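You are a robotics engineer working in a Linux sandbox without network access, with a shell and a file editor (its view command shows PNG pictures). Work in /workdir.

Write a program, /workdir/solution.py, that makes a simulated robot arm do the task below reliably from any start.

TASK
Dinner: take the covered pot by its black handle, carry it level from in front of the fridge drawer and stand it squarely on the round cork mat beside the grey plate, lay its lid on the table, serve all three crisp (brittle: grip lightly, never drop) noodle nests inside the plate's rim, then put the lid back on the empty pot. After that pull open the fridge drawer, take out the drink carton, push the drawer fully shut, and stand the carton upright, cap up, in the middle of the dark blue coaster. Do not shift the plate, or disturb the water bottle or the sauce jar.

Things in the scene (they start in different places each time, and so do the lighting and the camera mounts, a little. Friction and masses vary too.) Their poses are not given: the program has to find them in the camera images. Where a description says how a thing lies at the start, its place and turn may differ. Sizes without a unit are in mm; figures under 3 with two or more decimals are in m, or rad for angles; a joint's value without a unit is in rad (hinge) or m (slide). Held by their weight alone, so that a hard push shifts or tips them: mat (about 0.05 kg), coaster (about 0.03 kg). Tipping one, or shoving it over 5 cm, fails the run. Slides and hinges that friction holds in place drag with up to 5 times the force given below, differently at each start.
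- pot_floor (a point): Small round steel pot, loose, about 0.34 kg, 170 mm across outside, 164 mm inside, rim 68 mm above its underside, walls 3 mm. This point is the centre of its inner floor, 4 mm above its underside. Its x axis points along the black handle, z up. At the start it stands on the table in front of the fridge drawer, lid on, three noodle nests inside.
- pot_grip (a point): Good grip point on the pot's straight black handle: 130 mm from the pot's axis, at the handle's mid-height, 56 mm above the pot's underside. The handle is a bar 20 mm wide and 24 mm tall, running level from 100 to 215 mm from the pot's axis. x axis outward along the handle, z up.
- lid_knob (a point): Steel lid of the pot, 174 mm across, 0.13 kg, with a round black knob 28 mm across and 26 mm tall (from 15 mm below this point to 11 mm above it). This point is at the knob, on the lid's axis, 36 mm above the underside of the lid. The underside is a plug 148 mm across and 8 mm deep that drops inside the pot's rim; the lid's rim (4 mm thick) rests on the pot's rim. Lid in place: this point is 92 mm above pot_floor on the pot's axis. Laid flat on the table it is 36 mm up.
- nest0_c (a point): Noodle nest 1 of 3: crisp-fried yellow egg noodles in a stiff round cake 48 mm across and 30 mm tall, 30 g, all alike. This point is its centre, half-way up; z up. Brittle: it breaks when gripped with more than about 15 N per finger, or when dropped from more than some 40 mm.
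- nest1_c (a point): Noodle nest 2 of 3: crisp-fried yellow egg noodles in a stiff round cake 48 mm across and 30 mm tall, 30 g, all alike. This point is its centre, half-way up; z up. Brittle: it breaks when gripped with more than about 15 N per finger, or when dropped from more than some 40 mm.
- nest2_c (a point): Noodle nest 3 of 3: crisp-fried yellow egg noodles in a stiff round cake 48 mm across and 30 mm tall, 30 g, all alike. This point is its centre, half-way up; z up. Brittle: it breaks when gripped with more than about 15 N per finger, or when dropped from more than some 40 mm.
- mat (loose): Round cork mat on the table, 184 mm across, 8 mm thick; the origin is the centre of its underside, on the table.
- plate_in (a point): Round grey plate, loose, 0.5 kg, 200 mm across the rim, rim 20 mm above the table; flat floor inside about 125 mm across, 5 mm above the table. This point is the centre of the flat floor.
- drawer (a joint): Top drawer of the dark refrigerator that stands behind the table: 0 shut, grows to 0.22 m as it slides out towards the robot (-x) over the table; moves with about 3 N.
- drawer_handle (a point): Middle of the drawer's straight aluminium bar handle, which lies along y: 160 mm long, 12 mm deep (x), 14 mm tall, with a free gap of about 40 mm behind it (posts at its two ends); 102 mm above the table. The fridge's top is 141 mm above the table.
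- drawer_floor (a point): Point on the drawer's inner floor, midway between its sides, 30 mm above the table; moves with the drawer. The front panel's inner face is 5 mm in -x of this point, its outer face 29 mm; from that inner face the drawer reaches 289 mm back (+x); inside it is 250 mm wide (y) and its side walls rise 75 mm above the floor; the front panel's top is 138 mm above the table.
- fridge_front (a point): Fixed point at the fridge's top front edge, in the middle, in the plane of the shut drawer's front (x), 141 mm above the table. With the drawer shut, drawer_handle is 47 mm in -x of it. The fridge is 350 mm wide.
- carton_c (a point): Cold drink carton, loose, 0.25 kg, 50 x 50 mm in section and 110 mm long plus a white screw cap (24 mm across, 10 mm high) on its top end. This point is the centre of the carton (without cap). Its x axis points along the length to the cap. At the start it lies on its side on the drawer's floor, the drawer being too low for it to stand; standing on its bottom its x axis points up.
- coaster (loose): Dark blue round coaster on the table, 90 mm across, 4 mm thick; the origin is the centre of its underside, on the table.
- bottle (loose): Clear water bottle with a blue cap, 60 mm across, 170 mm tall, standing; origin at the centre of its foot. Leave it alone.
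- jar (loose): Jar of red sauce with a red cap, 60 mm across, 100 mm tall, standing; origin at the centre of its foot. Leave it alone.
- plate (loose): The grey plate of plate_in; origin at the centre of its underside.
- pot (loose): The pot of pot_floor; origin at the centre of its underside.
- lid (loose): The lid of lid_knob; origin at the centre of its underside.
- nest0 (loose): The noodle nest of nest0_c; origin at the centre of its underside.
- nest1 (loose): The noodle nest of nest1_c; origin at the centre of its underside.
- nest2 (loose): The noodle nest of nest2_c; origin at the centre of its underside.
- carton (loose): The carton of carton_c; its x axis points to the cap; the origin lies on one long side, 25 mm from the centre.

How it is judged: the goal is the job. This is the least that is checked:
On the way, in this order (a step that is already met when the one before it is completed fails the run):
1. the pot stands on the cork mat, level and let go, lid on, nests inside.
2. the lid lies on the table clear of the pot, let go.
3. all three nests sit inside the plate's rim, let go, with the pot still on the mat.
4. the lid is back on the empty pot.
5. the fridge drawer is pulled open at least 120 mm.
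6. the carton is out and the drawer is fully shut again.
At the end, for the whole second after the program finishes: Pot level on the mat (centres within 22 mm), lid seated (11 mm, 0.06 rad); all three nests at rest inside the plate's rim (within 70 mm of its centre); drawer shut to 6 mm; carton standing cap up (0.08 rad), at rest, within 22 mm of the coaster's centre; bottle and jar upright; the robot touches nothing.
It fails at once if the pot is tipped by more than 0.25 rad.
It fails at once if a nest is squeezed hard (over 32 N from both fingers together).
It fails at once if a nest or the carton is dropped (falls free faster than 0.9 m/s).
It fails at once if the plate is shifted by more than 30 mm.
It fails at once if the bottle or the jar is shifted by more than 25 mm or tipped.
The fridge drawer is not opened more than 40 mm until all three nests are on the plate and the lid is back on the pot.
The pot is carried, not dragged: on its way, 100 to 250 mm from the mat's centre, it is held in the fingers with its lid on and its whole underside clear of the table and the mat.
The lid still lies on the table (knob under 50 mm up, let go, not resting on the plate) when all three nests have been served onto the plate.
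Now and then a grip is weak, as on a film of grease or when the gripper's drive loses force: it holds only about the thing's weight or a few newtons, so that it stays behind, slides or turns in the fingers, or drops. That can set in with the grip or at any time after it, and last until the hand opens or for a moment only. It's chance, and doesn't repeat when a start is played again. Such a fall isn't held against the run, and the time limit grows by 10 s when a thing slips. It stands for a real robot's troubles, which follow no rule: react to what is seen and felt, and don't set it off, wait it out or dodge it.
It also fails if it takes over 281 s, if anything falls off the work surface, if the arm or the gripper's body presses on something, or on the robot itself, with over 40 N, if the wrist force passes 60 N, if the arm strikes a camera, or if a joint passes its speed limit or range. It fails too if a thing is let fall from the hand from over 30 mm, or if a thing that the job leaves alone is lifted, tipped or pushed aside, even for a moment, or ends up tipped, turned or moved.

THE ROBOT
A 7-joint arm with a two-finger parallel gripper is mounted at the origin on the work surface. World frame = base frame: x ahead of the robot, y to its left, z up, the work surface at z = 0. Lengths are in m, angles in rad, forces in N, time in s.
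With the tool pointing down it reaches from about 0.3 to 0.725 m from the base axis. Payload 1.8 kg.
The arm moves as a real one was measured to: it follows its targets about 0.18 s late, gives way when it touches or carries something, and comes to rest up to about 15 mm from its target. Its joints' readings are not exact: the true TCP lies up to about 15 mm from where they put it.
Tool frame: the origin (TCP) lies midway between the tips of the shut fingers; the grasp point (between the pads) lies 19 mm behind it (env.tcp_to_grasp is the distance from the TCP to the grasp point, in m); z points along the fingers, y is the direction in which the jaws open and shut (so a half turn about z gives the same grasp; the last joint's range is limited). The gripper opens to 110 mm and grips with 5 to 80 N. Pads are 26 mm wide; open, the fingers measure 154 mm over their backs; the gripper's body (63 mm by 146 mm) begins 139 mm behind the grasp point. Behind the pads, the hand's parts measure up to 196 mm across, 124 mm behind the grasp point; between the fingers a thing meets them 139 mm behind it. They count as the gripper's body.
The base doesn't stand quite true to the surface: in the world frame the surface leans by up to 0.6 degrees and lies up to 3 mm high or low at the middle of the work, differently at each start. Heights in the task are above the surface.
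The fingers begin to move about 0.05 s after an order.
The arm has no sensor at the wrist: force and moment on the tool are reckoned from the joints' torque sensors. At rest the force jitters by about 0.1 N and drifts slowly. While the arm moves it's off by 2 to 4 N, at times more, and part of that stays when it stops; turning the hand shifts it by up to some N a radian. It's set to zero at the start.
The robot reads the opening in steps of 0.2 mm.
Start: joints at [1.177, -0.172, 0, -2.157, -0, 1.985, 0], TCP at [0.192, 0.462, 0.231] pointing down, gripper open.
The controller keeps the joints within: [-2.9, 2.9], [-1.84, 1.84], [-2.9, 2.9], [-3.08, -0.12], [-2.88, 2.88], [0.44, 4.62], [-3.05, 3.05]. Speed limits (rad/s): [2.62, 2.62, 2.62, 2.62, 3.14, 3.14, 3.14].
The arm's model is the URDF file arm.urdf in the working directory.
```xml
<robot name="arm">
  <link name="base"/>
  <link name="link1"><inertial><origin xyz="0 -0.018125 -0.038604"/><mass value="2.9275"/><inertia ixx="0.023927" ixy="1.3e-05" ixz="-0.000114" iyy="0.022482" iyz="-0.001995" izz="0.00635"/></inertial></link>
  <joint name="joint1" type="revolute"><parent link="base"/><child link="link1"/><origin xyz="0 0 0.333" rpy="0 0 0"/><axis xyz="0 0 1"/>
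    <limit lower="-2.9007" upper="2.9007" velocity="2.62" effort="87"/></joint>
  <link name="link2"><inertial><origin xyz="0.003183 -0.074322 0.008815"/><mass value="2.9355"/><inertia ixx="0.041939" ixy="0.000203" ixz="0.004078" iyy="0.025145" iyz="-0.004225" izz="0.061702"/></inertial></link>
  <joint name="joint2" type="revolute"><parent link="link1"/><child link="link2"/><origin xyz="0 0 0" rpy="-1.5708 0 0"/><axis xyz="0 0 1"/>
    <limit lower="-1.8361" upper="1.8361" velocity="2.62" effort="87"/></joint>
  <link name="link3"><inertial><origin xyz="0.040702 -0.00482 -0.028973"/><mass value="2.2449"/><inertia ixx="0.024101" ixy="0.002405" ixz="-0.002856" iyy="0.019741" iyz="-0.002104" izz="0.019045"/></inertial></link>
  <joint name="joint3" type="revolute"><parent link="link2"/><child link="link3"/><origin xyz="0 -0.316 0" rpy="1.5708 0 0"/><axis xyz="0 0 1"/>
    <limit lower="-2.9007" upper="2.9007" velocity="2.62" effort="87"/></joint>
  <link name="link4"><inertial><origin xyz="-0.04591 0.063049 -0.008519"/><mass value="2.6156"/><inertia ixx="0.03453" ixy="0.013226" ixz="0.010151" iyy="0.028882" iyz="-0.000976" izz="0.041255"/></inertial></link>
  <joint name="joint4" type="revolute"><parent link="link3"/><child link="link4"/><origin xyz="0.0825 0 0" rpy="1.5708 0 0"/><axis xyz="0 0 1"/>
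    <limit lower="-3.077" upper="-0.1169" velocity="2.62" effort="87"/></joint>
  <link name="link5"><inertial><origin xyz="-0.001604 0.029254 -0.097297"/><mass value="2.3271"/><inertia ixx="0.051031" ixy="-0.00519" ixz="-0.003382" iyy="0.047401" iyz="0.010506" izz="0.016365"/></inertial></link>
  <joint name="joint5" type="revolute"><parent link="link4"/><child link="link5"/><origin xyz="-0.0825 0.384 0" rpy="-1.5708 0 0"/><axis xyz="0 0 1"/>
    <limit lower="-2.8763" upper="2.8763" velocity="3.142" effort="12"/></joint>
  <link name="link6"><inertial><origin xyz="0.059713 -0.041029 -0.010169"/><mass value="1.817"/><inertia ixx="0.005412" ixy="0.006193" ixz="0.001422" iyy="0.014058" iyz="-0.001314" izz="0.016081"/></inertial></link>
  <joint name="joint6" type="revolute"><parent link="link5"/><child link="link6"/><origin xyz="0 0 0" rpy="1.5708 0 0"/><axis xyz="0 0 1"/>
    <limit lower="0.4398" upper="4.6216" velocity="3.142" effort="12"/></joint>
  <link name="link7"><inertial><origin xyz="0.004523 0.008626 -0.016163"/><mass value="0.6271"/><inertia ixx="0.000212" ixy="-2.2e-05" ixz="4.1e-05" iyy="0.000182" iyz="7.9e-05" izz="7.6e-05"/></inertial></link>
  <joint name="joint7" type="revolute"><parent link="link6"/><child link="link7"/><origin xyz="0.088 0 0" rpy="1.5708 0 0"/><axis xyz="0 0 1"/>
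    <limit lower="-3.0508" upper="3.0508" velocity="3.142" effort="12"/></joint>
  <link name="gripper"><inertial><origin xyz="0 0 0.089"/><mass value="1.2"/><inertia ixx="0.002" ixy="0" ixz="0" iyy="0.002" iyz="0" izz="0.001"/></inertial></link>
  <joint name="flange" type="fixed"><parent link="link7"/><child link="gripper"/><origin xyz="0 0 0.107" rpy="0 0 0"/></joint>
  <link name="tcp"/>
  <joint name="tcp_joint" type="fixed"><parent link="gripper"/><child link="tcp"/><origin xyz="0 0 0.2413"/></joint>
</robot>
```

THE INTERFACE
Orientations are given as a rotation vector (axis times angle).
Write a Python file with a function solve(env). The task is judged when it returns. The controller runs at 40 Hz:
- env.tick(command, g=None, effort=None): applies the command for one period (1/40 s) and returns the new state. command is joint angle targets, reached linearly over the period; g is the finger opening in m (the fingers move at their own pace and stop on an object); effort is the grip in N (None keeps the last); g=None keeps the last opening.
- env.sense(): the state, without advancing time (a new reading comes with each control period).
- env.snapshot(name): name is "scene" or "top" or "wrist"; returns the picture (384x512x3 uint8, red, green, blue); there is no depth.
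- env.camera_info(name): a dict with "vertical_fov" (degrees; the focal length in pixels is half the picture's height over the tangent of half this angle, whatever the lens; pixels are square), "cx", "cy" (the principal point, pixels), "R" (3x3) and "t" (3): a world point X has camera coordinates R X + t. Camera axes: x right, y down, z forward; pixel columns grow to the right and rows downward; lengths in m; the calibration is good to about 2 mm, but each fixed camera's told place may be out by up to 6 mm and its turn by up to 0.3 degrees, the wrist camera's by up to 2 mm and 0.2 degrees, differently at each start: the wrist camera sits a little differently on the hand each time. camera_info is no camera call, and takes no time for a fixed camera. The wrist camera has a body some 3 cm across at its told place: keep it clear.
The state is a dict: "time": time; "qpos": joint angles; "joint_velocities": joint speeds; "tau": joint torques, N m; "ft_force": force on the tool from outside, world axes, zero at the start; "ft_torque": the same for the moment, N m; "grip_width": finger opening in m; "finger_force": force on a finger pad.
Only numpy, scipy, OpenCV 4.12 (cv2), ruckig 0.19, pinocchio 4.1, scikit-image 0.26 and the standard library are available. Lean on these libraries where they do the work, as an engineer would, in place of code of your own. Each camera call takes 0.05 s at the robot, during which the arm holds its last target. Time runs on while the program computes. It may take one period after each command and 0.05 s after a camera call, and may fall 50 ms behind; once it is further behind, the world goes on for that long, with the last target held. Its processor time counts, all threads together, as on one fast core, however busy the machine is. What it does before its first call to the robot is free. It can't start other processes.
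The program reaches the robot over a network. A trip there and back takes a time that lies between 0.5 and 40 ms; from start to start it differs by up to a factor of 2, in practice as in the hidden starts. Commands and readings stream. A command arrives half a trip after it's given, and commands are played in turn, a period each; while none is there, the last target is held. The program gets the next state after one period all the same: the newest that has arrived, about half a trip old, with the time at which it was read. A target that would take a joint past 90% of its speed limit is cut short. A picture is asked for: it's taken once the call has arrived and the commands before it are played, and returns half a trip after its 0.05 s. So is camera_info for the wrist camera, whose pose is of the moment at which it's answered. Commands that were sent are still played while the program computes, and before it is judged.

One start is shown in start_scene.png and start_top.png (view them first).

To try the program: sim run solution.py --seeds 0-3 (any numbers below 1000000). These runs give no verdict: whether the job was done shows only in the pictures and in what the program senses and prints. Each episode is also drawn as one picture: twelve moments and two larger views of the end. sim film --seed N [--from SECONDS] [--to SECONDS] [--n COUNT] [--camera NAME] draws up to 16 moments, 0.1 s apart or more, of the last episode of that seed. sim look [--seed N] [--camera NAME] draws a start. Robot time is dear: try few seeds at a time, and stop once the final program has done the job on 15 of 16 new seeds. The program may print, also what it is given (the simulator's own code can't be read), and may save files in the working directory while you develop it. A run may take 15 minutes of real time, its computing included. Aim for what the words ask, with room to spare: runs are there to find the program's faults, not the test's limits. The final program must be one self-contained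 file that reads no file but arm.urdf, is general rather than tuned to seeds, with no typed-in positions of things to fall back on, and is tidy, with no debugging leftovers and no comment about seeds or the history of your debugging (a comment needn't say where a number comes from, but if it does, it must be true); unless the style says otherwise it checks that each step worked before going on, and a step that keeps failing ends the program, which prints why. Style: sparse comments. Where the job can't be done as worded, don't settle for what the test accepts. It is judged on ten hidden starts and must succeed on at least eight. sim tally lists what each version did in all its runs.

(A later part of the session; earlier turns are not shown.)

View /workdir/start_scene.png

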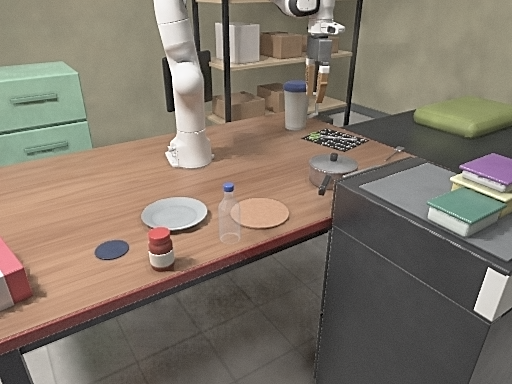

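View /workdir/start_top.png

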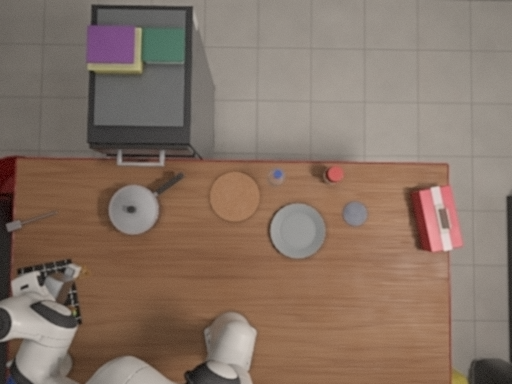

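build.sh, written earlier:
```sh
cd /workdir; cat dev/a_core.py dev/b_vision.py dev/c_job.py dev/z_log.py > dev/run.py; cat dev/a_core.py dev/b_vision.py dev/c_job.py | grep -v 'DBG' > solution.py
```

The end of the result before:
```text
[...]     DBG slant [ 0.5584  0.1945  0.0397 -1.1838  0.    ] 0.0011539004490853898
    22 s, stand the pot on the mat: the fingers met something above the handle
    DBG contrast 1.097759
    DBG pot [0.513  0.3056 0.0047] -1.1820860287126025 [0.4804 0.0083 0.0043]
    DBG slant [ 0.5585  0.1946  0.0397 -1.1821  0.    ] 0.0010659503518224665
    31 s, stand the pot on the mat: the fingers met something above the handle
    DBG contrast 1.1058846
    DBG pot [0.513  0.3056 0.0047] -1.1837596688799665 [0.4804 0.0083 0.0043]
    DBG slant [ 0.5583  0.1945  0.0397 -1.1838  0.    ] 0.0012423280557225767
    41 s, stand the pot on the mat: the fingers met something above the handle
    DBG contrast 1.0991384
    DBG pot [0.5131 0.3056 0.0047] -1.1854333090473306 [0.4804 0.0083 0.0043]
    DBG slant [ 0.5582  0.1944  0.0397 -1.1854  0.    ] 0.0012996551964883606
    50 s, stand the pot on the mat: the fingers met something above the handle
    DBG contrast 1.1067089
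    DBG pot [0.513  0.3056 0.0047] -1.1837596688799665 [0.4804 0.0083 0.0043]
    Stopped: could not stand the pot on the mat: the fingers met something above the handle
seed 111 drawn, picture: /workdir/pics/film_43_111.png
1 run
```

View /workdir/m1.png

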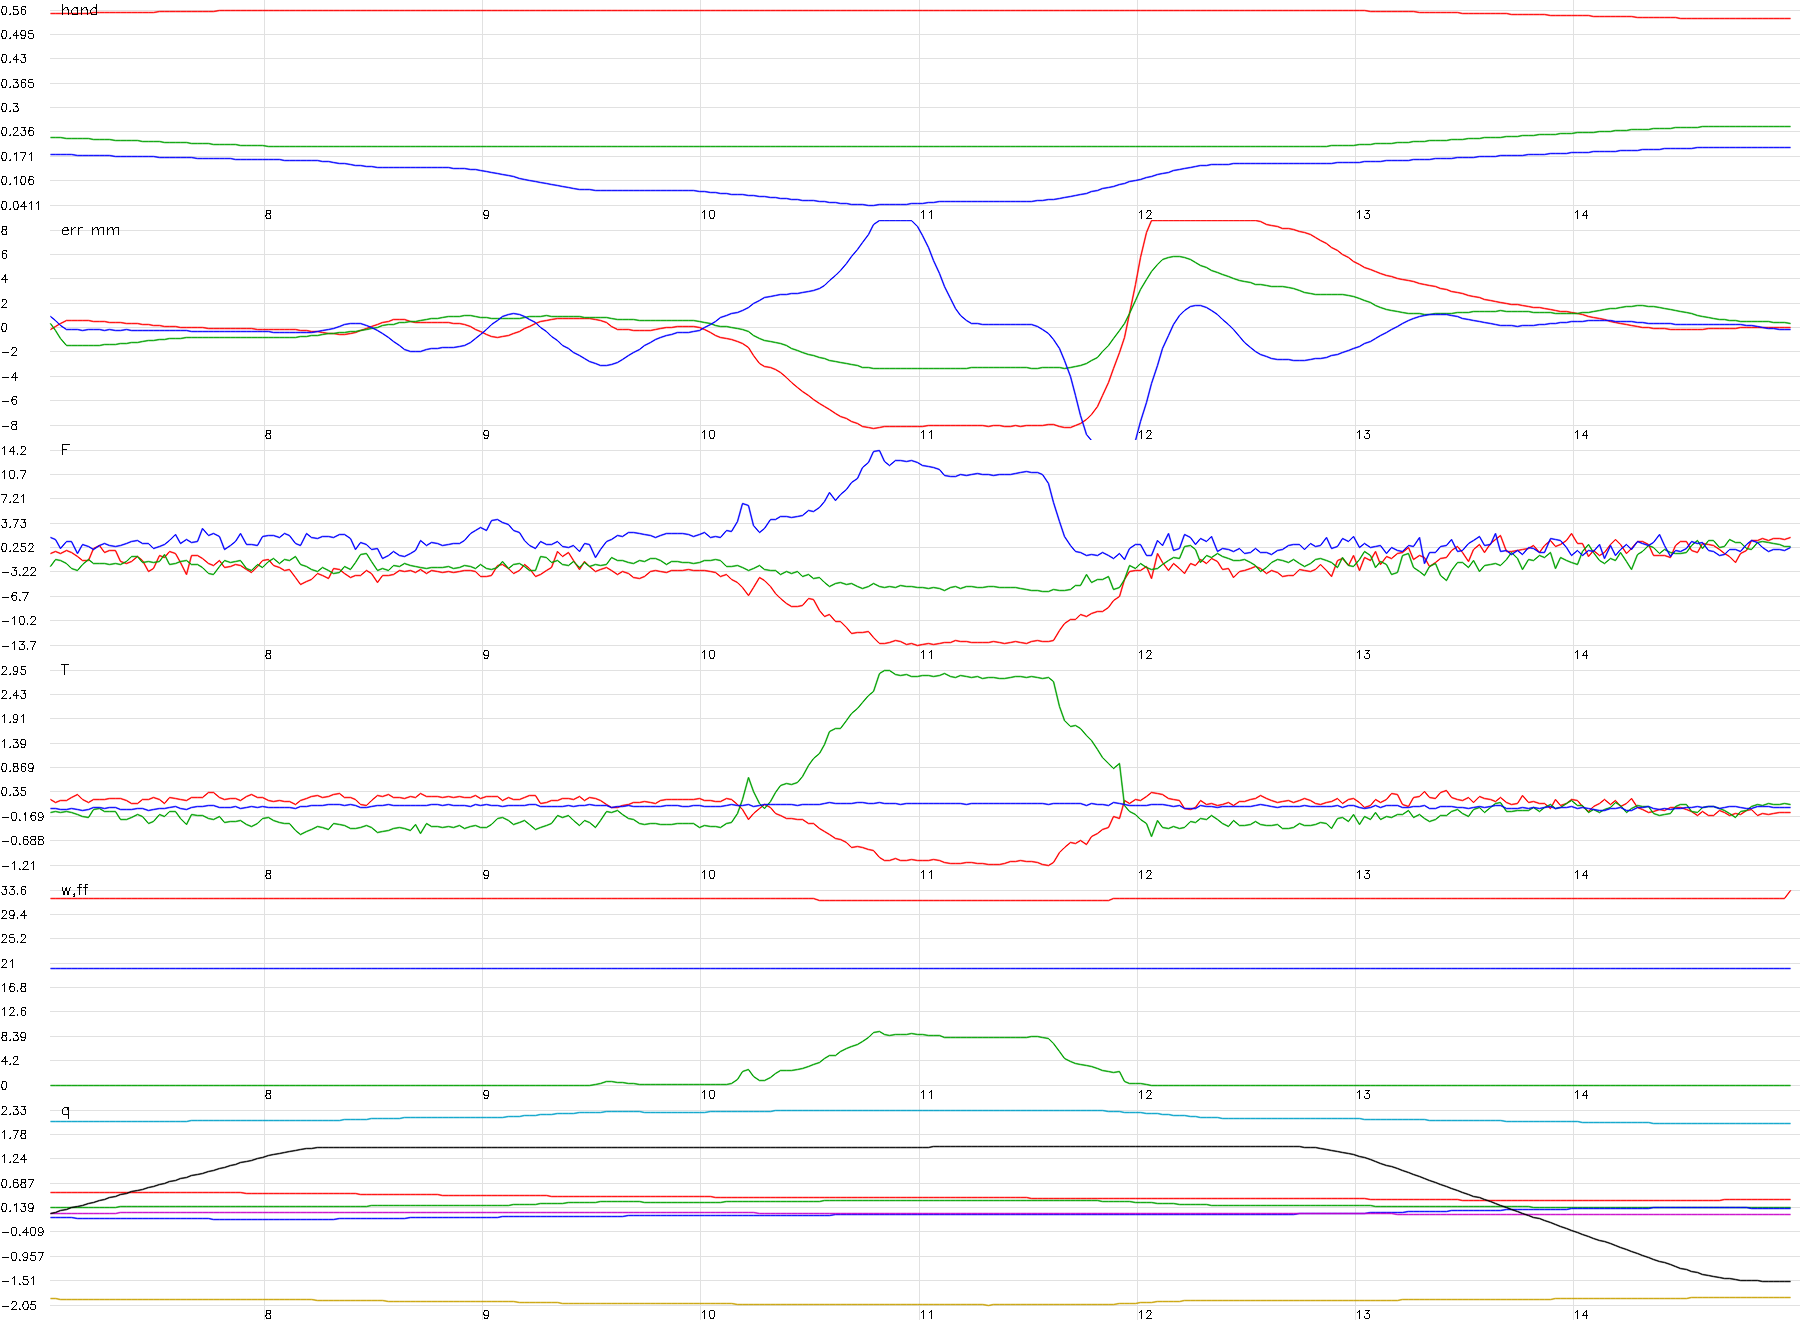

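```bash
cd /workdir && PYTHONPATH=dev python3 - <<'E'
from ed import Ed
e=Ed('c_job')
e.cut("    def free_handle(self):","    def carry_pot(self):",'''    def slanting_grip(self, opening):
        """The grip on the handle that keeps the fingers clearest of the drawer's bar as they slide in."""
        yaw, points = near_yaw(self.heading, self.pot), hand_points(opening, 7)
        fridge, bar = self.fridge_shape(0)[:2]
        in_way = [fridge, lambda p: np.maximum(bar(p), self.bar[2] + BAR_Z - 0.007 - p[..., 2]),
                  post(self.lid, LID_R - 0.008, self.lid[2] + LID_RIM - 0.006),
                  post(self.lid, KNOB_R, self.lid[2] + KNOB_TOP)]

        def cost(hand):
            gaps = distances(placed(points, [along(hand, -back) for back in (0, 0.005, 0.03, 0.06)]), in_way)
            return (300 * max(0.013 - gaps.min(), 0) + 0.03 * np.sum(gaps < 0.003)
                    + abs(hand[4]) + 40 * span(along(hand, -0.021), self.pot))

        return min((along(pose(self.pot + reach * unit(yaw) + HANDLE_Z * UP, yaw, lean), 0.021)
                    for reach, lean in grid(POT_GRIP + np.linspace(-0.004, 0.016, 6), np.linspace(-0.7, 0.7, 15))),
                   key=cost)

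    def free_handle(self):
        """Lift the pot a short way out from the fridge, where the drawer's bar leaves no room for an upright hand."""
        arm, opening = self.arm, 0.03
        grip = self.slanting_grip(opening)
        print("DBG slant", grip)
        arm.opening = opening
        self.travel(along(grip, -0.1), speed=0.3)
        arm.settle(0.003)
        arm.move(along(grip, -0.04), speed=0.12)
        arm.settle(0.002)
        try:
            arm.probe(grip, 7, 0.05)
            if arm.tip[2] > self.pot[2] + HANDLE_Z - 0.004:
                raise Retry("the fingers met something above the handle")
            if abs(arm.grip(HANDLE_W, 80) - HANDLE_W) > 0.006:
                raise Retry("the handle is not between the fingers")
            standing, out = arm.hand.copy(), np.array([-0.05, 0, 0, 0, 0])
            lifted = standing + [0, 0, 0.016, 0, -0.05]
            arm.move(lifted + 0.1 * out, lifted + out, speed=0.05, accel=0.3, stop=lambda: arm.faltered)
            self.pot = self.pot + np.r_[(arm.hand - standing)[:2], 0]
            self.lid = self.pot + LID_ON_POT * UP
            arm.move(np.r_[arm.hand[:2], standing[2:]], speed=0.03, accel=0.3)
            arm.settle(0.002, 0.4)
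        finally:
            arm.release(opening)
            arm.move(along(arm.hand, -0.1), speed=0.15, accel=0.6)

''')
e.rep("if clearance(placed(hand_points(POT_OPENING), [grip, raised(grip, 0.005)]), self.fridge_shape(0)) < 0.009:",
      "if clearance(placed(hand_points(POT_OPENING, 7), grip), self.fridge_shape(0)) < 0.01:")
e.save()
e=Ed('a_core')
e.rep("def hand_points(opening):","def hand_points(opening, across=3):")
e.rep("grid([-0.013, 0, 0.013], [-1, 1], [0, 1], np.linspace(0, 0.143, 14)).T","grid(np.linspace(-0.013, 0.013, across), [-1, 1], [0, 1], np.linspace(0, 0.143, 14)).T")
e.rep('''def near_yaw(''','''def along(hand, distance):
    """The hand moved the way its fingers point."""
    return hand + np.r_[distance * rotation(hand)[:, 2], 0, 0]


def near_yaw(''')
e.save()
e=Ed('c_job')
e.rep("""        hand = pose(centre + 0.005 * UP, yaw, lean)
        hand[:3] += self.env.tcp_to_grasp * rotation(hand)[:, 2]
        return hand
""","""        return along(pose(centre + 0.005 * UP, yaw, lean), self.env.tcp_to_grasp)
""")
e.save()
E
sh dev/build.sh; awk 'length>120' solution.py
cat > dev/t20.py <<'E'
exec(open('dev/lib.py').read())
O=pickle.load(open('log/layouts.pkl','rb'))
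O[100]=dict(pot=np.array([.4787,.2937,0]),h=-.807,bar=np.array([.6064,.3085,0]))
O[111]=dict(pot=np.array([.5132,.306,0]),h=-1.172,bar=np.array([.6014,.2938,0]))
rng=np.random.default_rng(0); B=np.array([.6,.31,0])
while len(O)<151+600:
    p=B-[rng.uniform(.085,.17),rng.uniform(-.1,.14),0]; h=rng.uniform(-1.6,1.6)
    if p[0]+.215*np.cos(h)+.012<B[0]+.047: O[1000+len(O)]=dict(pot=p,h=h,bar=B)
barpts=grid(np.linspace(-.006,.047,19),np.linspace(-.08,.08,81),[.095,.102,.109])
barpts=barpts[(barpts[:,0]<.007)|(abs(barpts[:,1])>.066)]
def true_gap(hand,op,bar):
    q=in_hand(barpts+bar,hand); h=-q[:,2]
    return np.maximum.reduce([abs(q[:,0])-.013,abs(q[:,1])-op/2-finger_thickness(h)-.002,-h]).min()
R=[];D=[]
for s,f in O.items():
    d=Dinner.__new__(Dinner); d.bar,d.pot,d.heading=f['bar'],f['pot'],f['h']; d.lid=d.pot+LID_ON_POT*UP
    g=pose(d.pot+POT_GRIP*unit(d.heading)+.035*UP,d.heading+np.pi)
    if clearance(placed(hand_points(POT_OPENING,7),g),d.fridge_shape(0))>=.01: D.append(true_gap(g,.042,d.bar)); continue
    t=time.process_time(); g=d.slanting_grip(.03); t=time.process_time()-t
    pts=placed(hand_points(.03,7),g)
    R.append([s,true_gap(g,.03,d.bar),g[4],span(along(g,-.021),d.pot),post(d.lid,LID_R,.072)(pts).min(),d.fridge_shape(0)[0](pts).min(),f['h'],*(d.bar-d.pot)[:2]])
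R=np.array(R); print(t,'direct',len(D),min(D)); print(R[R[:,0]<1000]); S=R[R[:,0]>=1000]
print(len(S),np.percentile(S[:,1],[0,5,10,25,50]),S[:,4].min(),S[:,5].min()); print(S[np.argsort(S[:,1])[:10]])
E
python3 dev/t20.py
```

```text
0.027862910999999713 direct 633 0.00687988236432544
[[  1.       0.0097  -0.3      0.116    0.0115   0.0172  -1.0384   0.1      0.016 ]
 [210.       0.0086   0.4      0.116    0.0092   0.0334  -1.1436   0.104   -0.084 ]
 [211.       0.0097   0.1      0.116    0.0149   0.0396  -0.7755   0.14    -0.008 ]
 [222.       0.0088   0.1      0.116    0.0149   0.0396  -0.8281   0.136    0.    ]
 [264.       0.001    0.7      0.116    0.0016   0.0289   1.091    0.092    0.072 ]
 [272.      -0.0006   0.7      0.116    0.0016   0.0314   0.9333   0.1      0.024 ]
 [281.       0.0104   0.1      0.116    0.0149   0.0396  -0.723    0.144    0.    ]
 [293.       0.0102  -0.3      0.128    0.0234   0.0172  -1.1436   0.092   -0.004 ]
 [100.       0.0087   0.4      0.116    0.0092   0.0398  -0.807    0.1277   0.0148]
 [111.       0.0113  -0.3      0.136    0.0313   0.0165  -1.172    0.0882  -0.0122]]
108 [-0.0064 -0.0039 -0.0002  0.0076  0.0094] 0.0016298044335826128 0.010803054370586374
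[[1684.       -0.0064    0.7       0.116     0.0016    0.0289    1.0102    0.087     0.0976]
 [1298.       -0.0056    0.7       0.116     0.0016    0.0289    1.0156    0.0879    0.1369]
 [1338.       -0.0054    0.7       0.116     0.0016    0.0289    0.9577    0.0913    0.064 ]
 [1582.       -0.0044    0.7       0.116     0.0016    0.0289    1.0064    0.0906    0.0482]
 [1505.       -0.0042    0.7       0.116     0.0016    0.0284    1.0907    0.0856    0.119 ]
 [1571.       -0.0039    0.7       0.116     0.0016    0.0289   -0.9686    0.0929   -0.026 ]
 [1306.       -0.0038    0.7       0.116     0.0016    0.0289   -1.0841    0.0862   -0.0732]
 [1256.       -0.0029    0.7       0.116     0.0016    0.0289    1.0279    0.0907    0.0856]
 [1544.       -0.0023    0.7       0.116     0.0016    0.0289   -1.0028    0.093    -0.0177]
 [1664.       -0.0004    0.7       0.116     0.0016    0.0289    1.0503    0.0927    0.0371]]
```

```bash
cd /workdir && PYTHONPATH=dev python3 - <<'E'
from ed import Ed
e=Ed('c_job')
e.rep("""        fridge, bar = self.fridge_shape(0)[:2]
""","""        fridge, bar = self.fridge_shape(0)[:2]
        # The finger tips may pass under the bar, and closer to the lid's rim than to anything else.
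""")
e.save()
E
sh dev/build.sh; sed 's/^        self.lid_off()$/        return/' dev/run.py > dev/exp.py; sim run dev/exp.py --seeds 111,264,293,210 > out.txt 2>&1; grep -v -E "DBG (track|set down|contrast)" out.txt | cut -c1-200
```

```text
seed 111: ran (38.98 s, 0.65 s of it while the program computed)
  peaks (forces smoothed over 0.04 s; joint_speed as a share of its limit): {'wrist_N': 5.95, 'joint_speed': 0.55}
  printed:
    LOG 914ee4
    DBG bar [0.6014 0.2938 0.1062] 0.12764305
    DBG done find the mat and the drawer 3.25
    DBG pot [0.5132 0.306  0.0049] -1.1720441877084185 [0.4804 0.0083 0.0042]
    DBG slant [ 0.5636  0.1864  0.0408 -1.172  -0.3   ]
    DBG pot [0.4663 0.3088 0.0049] -1.1737178278757825 [0.4804 0.0083 0.0042]
    DBG held [ 0.1211 -0.0004 -0.038 ] 0.0
    DBG held [ 0.1215  0.0006 -0.0321] 0.039999999999999994
    DBG held [ 0.1214  0.0007 -0.0321] 0.039999999999999994
    DBG held [ 0.1216  0.0006 -0.032 ] 0.039999999999999994
    DBG held [ 0.1216  0.0005 -0.0319] 0.039999999999999994
    DBG held [ 0.1216  0.0005 -0.032 ] 0.039999999999999994
    DBG held [ 0.1214  0.0008 -0.0319] 0.039999999999999994
    DBG pot [0.4841 0.0055 0.0144] -2.746613574091885 [0.4804 0.0083 0.0042]
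    DBG done stand the pot on the mat 37.6083
seed 264: ran (39.84 s, 0.72 s of it while the program computed)
  peaks (forces smoothed over 0.04 s; joint_speed as a share of its limit): {'wrist_N': 7.05, 'joint_speed': 0.65}
  printed:
    LOG 5fc440
    DBG bar [0.6    0.3066 0.1023] 0.12969913
    DBG done find the mat and the drawer 3.2583
    DBG pot [0.5115 0.227  0.005 ] 1.1557965504398844 [ 0.4375 -0.0584  0.0003]
    DBG slant [0.5638 0.3455 0.045  1.1558 0.7   ]
    DBG pot [0.4648 0.2256 0.0043] 1.150775629937792 [ 0.4375 -0.0584  0.0003]
    DBG held [ 0.1212  0.0005 -0.0386] 1.0947644252537633e-47
    DBG held [ 0.1215 -0.0001 -0.0326] 0.039999999999999994
    DBG held [ 0.1214  0.     -0.0326] 0.039999999999999994
    DBG held [ 0.1214  0.0001 -0.0326] 0.039999999999999994
    DBG held [ 0.1212  0.0001 -0.0324] 0.039999999999999994
    DBG held [ 0.1211  0.0002 -0.0324] 0.039999999999999994
    DBG held [ 0.1213  0.0002 -0.0326] 0.039999999999999994
    DBG pot [ 0.4402 -0.0608  0.0113] 1.9399190134224291 [ 0.4375 -0.0584  0.0003]
    DBG done stand the pot on the mat 38.4833
seed 293: ran (40.14 s, 0.68 s of it while the program computed)
  peaks (forces smoothed over 0.04 s; joint_speed as a share of its limit): {'wrist_N': 6.2, 'joint_speed': 0.55}
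  printed:
    LOG 2eaadc
    DBG bar [0.6042 0.3217 0.102 ] 0.10510336
    DBG done find the mat and the drawer 3.2833
    DBG pot [0.5156 0.3141 0.0043] -1.1591438307746125 [ 0.4717 -0.0468  0.    ]
    DBG slant [ 0.5595  0.2135  0.0403 -1.1591 -0.3   ]
    DBG pot [0.4653 0.3156 0.0038] -1.1507756299377925 [ 0.4717 -0.0468  0.    ]
    DBG held [ 0.1222 -0.0014 -0.0378] 0.0
    DBG held [ 0.1227 -0.0018 -0.0323] 0.039999999999999994
    DBG held [ 0.1225 -0.0018 -0.0324] 0.039999999999999994
    DBG held [ 0.1227 -0.0018 -0.0326] 0.039999999999999994
    DBG held [ 0.1228 -0.002  -0.0325] 0.039999999999999994
    DBG held [ 0.1225 -0.0019 -0.0325] 0.039999999999999994
    DBG held [ 0.1226 -0.002  -0.0325] 0.039999999999999994
    DBG pot [ 0.4741 -0.0495  0.011 ] -2.739919013422429 [ 0.4717 -0.0468  0.    ]
    DBG done stand the pot on the mat 38.775
seed 210: ran (41.32 s, 0.65 s of it while the program computed)
  peaks (forces smoothed over 0.04 s; joint_speed as a share of its limit): {'wrist_N': 5.83, 'joint_speed': 0.58}
  printed:
    LOG 13bcf1
    DBG bar [0.604  0.3126 0.1023] 0.16320127
    DBG done find the mat and the drawer 3.2917
    DBG pot [0.4997 0.3921 0.0013] -1.1557965504398844 [0.44   0.0361 0.0003]
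    DBG slant [ 0.5498  0.2784  0.0379 -1.1558  0.4   ]
    DBG pot [0.4545 0.3941 0.0012] -1.1708593119461606 [0.44   0.0361 0.0003]
    DBG held [ 0.1205 -0.0005 -0.0381] 0.0
    DBG held [ 0.1206  0.0003 -0.0309] 0.039999999999999994
    DBG held [ 0.121   0.0004 -0.0309] 0.06006426855152862
    DBG held [ 0.1214  0.0005 -0.0311] 0.06006426855152862
    DBG held [ 0.1214  0.0005 -0.0309] 0.06006426855152862
    DBG held [ 0.1212  0.0002 -0.0304] 0.06006426855152862
    DBG held [ 0.121  -0.     -0.0302] 0.06006426855152862
    DBG held [ 0.1211  0.0004 -0.0296] 0.06006426855152862
    DBG pot [0.4436 0.0329 0.0107] 2.746613574091885 [0.44   0.0361 0.0003]
    DBG done stand the pot on the mat 39.9583
seed 111 drawn, picture: /workdir/pics/film_47_111.png
seed 210 drawn, picture: /workdir/pics/film_47_210.png
seed 264 drawn, picture: /workdir/pics/film_47_264.png
seed 293 drawn, picture: /workdir/pics/film_47_293.png
4 run
```

```bash
cd /workdir && md5sum solution.py; sim run solution.py --seeds 120-127 2>&1 | tee final4.txt | grep -v drawn
```

```text
a644ff392d525498df952140fd97c5e8  solution.py
seed 120: ran (168.44 s, 1.56 s of it while the program computed)
  peaks (forces smoothed over 0.04 s; joint_speed as a share of its limit): {'wrist_N': 21.49, 'joint_speed': 0.65}
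  printed:
    Done in 167 s. Off centre: pot 4 mm, lid 3 mm, farthest nest 46 mm, carton 5 mm. Drawer out 0 mm.
seed 121: ran (187.91 s, 1.48 s of it while the program computed)
  peaks (forces smoothed over 0.04 s; joint_speed as a share of its limit): {'wrist_N': 25.71, 'joint_speed': 0.68}
  printed:
    Done in 187 s. Off centre: pot 1 mm, lid 2 mm, farthest nest 35 mm, carton 8 mm. Drawer out 0 mm.
seed 122: ran (171.94 s, 1.47 s of it while the program computed)
  peaks (forces smoothed over 0.04 s; joint_speed as a share of its limit): {'wrist_N': 24.79, 'joint_speed': 0.65}
  printed:
    Done in 171 s. Off centre: pot 4 mm, lid 3 mm, farthest nest 37 mm, carton 8 mm. Drawer out -1 mm.
seed 123: ran (169.44 s, 1.6 s of it while the program computed)
  peaks (forces smoothed over 0.04 s; joint_speed as a share of its limit): {'wrist_N': 21.09, 'joint_speed': 0.65}
  printed:
    Done in 168 s. Off centre: pot 3 mm, lid 2 mm, farthest nest 36 mm, carton 8 mm. Drawer out 0 mm.
seed 124: ran (177.04 s, 1.57 s of it while the program computed)
  peaks (forces smoothed over 0.04 s; joint_speed as a share of its limit): {'wrist_N': 23.41, 'joint_speed': 0.66}
  printed:
    11 s, stand the pot on the mat: the pot slipped in the fingers
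    Done in 176 s. Off centre: pot 3 mm, lid 2 mm, farthest nest 35 mm, carton 4 mm. Drawer out -1 mm.
seed 125: ran (164.13 s, 1.48 s of it while the program computed)
  peaks (forces smoothed over 0.04 s; joint_speed as a share of its limit): {'wrist_N': 23.35, 'joint_speed': 0.65}
  printed:
    Done in 163 s. Off centre: pot 7 mm, lid 2 mm, farthest nest 36 mm, carton 6 mm. Drawer out -1 mm.
seed 126: ran (166.59 s, 1.49 s of it while the program computed)
  peaks (forces smoothed over 0.04 s; joint_speed as a share of its limit): {'wrist_N': 25.34, 'joint_speed': 0.69}
  printed:
    Done in 165 s. Off centre: pot 6 mm, lid 3 mm, farthest nest 37 mm, carton 5 mm. Drawer out 0 mm.
seed 127: ran (181.66 s, 1.57 s of it while the program computed)
  peaks (forces smoothed over 0.04 s; joint_speed as a share of its limit): {'wrist_N': 22.79, 'joint_speed': 0.65}
  printed:
    15 s, stand the pot on the mat: the pot slipped in the fingers
    Done in 180 s. Off centre: pot 2 mm, lid 2 mm, farthest nest 37 mm, carton 4 mm. Drawer out -1 mm.
8 run
```

```bash
cd /workdir && sim run solution.py --seeds 128-135 2>&1 | tee final5.txt | grep -v drawn; sim tally | tail -8
```

```text
seed 128: ran (174.88 s, 1.49 s of it while the program computed)
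  peaks (forces smoothed over 0.04 s; joint_speed as a share of its limit): {'wrist_N': 20.76, 'joint_speed': 0.66}
  printed:
    Done in 174 s. Off centre: pot 4 mm, lid 3 mm, farthest nest 34 mm, carton 8 mm. Drawer out -1 mm.
seed 129: ran (173.07 s, 1.39 s of it while the program computed)
  peaks (forces smoothed over 0.04 s; joint_speed as a share of its limit): {'wrist_N': 23.25, 'joint_speed': 0.66}
  printed:
    Done in 172 s. Off centre: pot 9 mm, lid 2 mm, farthest nest 35 mm, carton 5 mm. Drawer out 0 mm.
seed 130: ran (213.9 s, 1.48 s of it while the program computed)
  peaks (forces smoothed over 0.04 s; joint_speed as a share of its limit): {'wrist_N': 26.34, 'joint_speed': 0.72}
  printed:
    99 s, put the lid back: the lid slipped out
    187 s, stand the carton on the coaster: the carton is not to be seen
    196 s, stand the carton on the coaster: the carton is not to be seen
    205 s, stand the carton on the coaster: the carton is not to be seen
    Done in 213 s. Off centre: pot 5 mm, lid 3 mm, farthest nest 35 mm, carton 5 mm. Drawer out 0 mm.
seed 131: ran (170.72 s, 1.61 s of it while the program computed)
  peaks (forces smoothed over 0.04 s; joint_speed as a share of its limit): {'wrist_N': 20.77, 'joint_speed': 0.66}
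  printed:
    Done in 169 s. Off centre: pot 6 mm, lid 2 mm, farthest nest 41 mm, carton 4 mm. Drawer out -1 mm.
seed 132: ran (187.79 s, 1.52 s of it while the program computed)
  peaks (forces smoothed over 0.04 s; joint_speed as a share of its limit): {'wrist_N': 23.62, 'joint_speed': 0.66}
  printed:
    11 s, stand the pot on the mat: the pot slipped in the fingers
    21 s, stand the pot on the mat: the pot slipped in the fingers
    Done in 186 s. Off centre: pot 7 mm, lid 3 mm, farthest nest 35 mm, carton 6 mm. Drawer out -1 mm.
seed 133: ran (182.15 s, 1.49 s of it while the program computed)
  peaks (forces smoothed over 0.04 s; joint_speed as a share of its limit): {'wrist_N': 24.12, 'joint_speed': 0.69}
  printed:
    11 s, stand the pot on the mat: the pot slipped in the fingers
    Done in 181 s. Off centre: pot 7 mm, lid 2 mm, farthest nest 44 mm, carton 7 mm. Drawer out 0 mm.
seed 134: ran (166.82 s, 1.41 s of it while the program computed)
  peaks (forces smoothed over 0.04 s; joint_speed as a share of its limit): {'wrist_N': 22.47, 'joint_speed': 0.69}
  printed:
    Done in 165 s. Off centre: pot 4 mm, lid 2 mm, farthest nest 46 mm, carton 5 mm. Drawer out -1 mm.
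seed 135: ran (179.97 s, 1.82 s of it while the program computed)
  peaks (forces smoothed over 0.04 s; joint_speed as a share of its limit): {'wrist_N': 20.78, 'joint_speed': 0.65}
  printed:
    47 s, serve the nests: the nest slipped out
    Done in 179 s. Off centre: pot 6 mm, lid 3 mm, farthest nest 46 mm, carton 3 mm. Drawer out 0 mm.
8 run
version 14, dev/exp.py: 1 runs, on seeds 12; peak wrist force 18 N, highest fall 128 mm, largest shift of a thing to be left alone 0 mm
version 15, dev/run.py: 5 runs, on seeds 21,27,30,42,100; peak wrist force 25 N, highest fall 0 mm, largest shift of a thing to be left alone 0 mm
version 16, solution.py: 4 runs, on seeds 100-103; peak wrist force 26 N, highest fall 0 mm, largest shift of a thing to be left alone 0 mm
version 17, dev/run.py: 2 runs, on seeds 100,272; peak wrist force 22 N, highest fall 0 mm, largest shift of a thing to be left alone 0 mm
version 18, solution.py: 11 runs, on seeds 104-114; peak wrist force 26 N, highest fall 12 mm, largest shift of a thing to be left alone 0 mm
version 19, dev/run.py: 1 runs, on seeds 111; peak wrist force 17 N, highest fall 0 mm, largest shift of a thing to be left alone 0 mm
version 20, dev/exp.py: 4 runs, on seeds 111,210,264,293; peak wrist force 7 N, highest fall 0 mm, largest shift of a thing to be left alone 0 mm
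version 21, solution.py as it stands: 16 runs, on seeds 120-135; peak wrist force 26 N, highest fall 12 mm, largest shift of a thing to be left alone 0 mm
```

```bash
cd /workdir && python3 - <<'E'
import cv2,glob,numpy as np
ims=[]
for s in range(120,136):
    im=cv2.imread(sorted(glob.glob(f'pics/film_*_{s}.png'))[-1]); a=np.hstack([im[675:1100,100:500],im[675:1100,690:1090]]); a=cv2.resize(a,None,fx=.6,fy=.6,interpolation=cv2.INTER_AREA)
    cv2.putText(a,str(s),(5,20),0,.7,(0,255,255),2); ims.append(a)
cv2.imwrite('m0.png',np.vstack([np.hstack(ims[i:i+4]) for i in range(0,16,4)]))
E
cp pics/film_*_130.png m1.png; sim film --seed 130 --from 172 --to 213 --n 16 --camera wrist; sim film --seed 132 --from 8 --to 23 --n 16 --camera scene
```

View /workdir/m0.png

View /workdir/m1.png

```text
picture: /workdir/pics/part_2_130.png
picture: /workdir/pics/part_3_132.png
```

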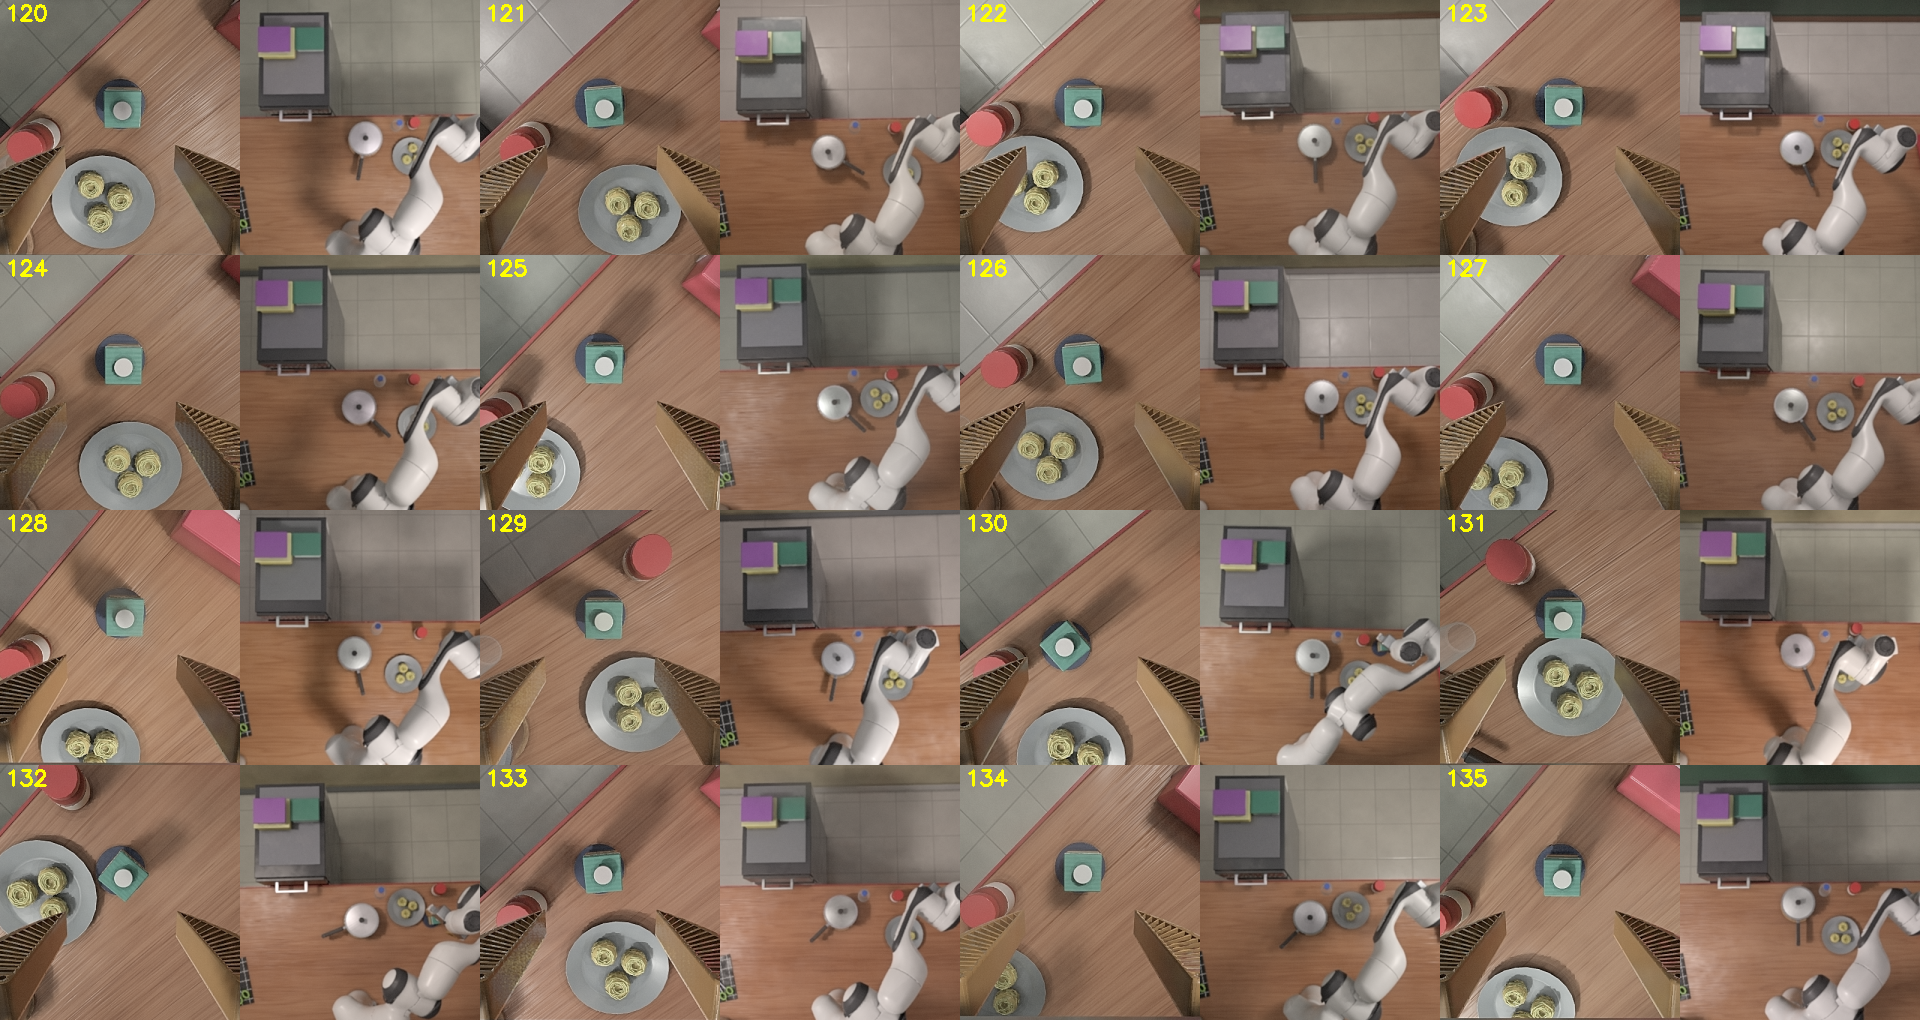

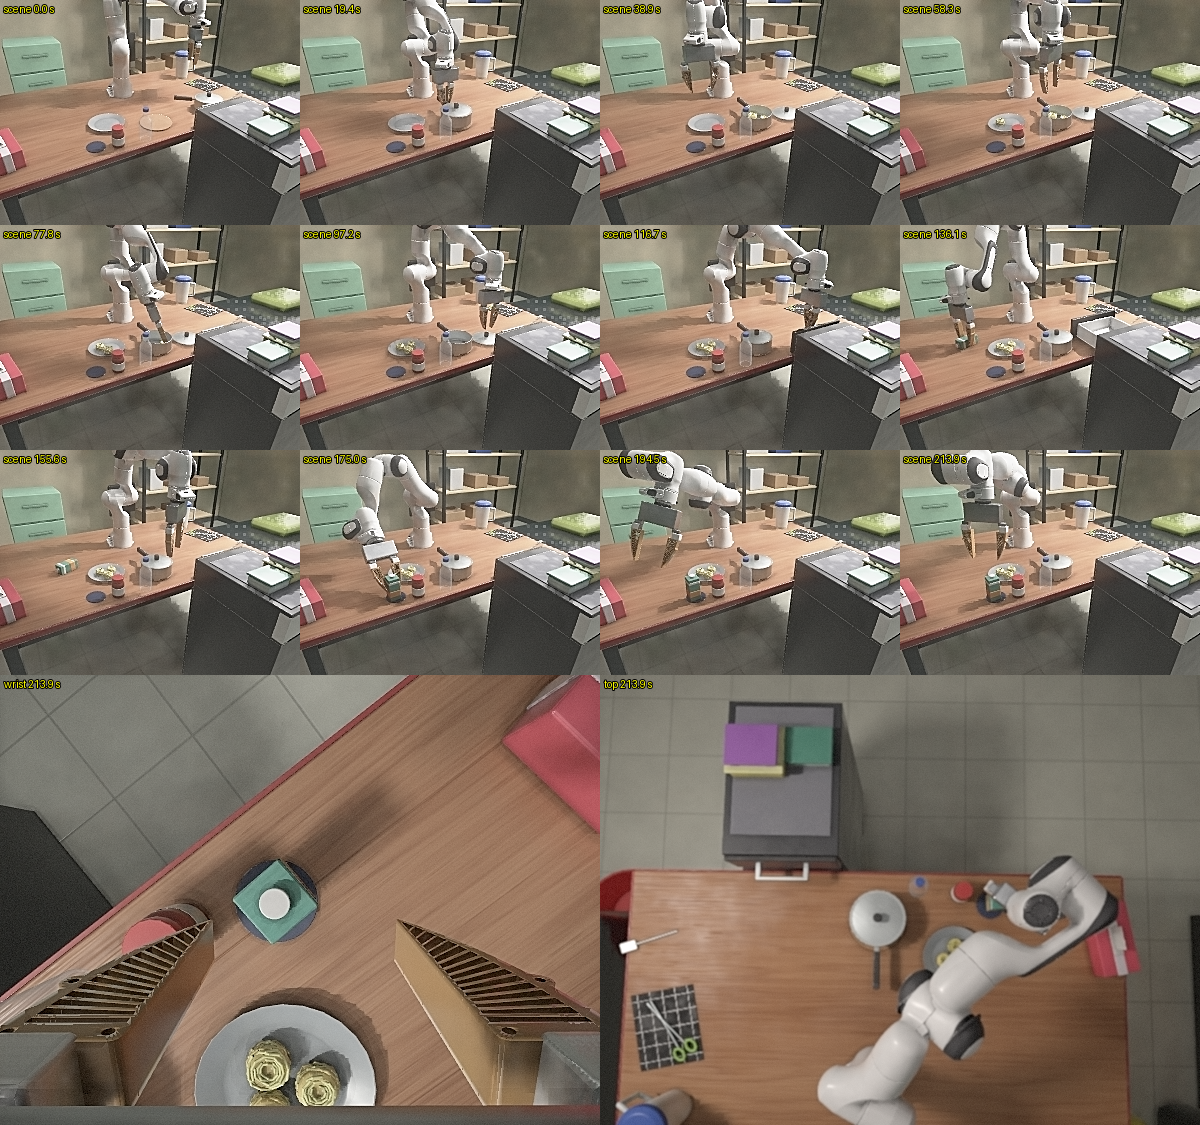

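View /workdir/pics/part_2_130.png

View /workdir/pics/part_3_132.png

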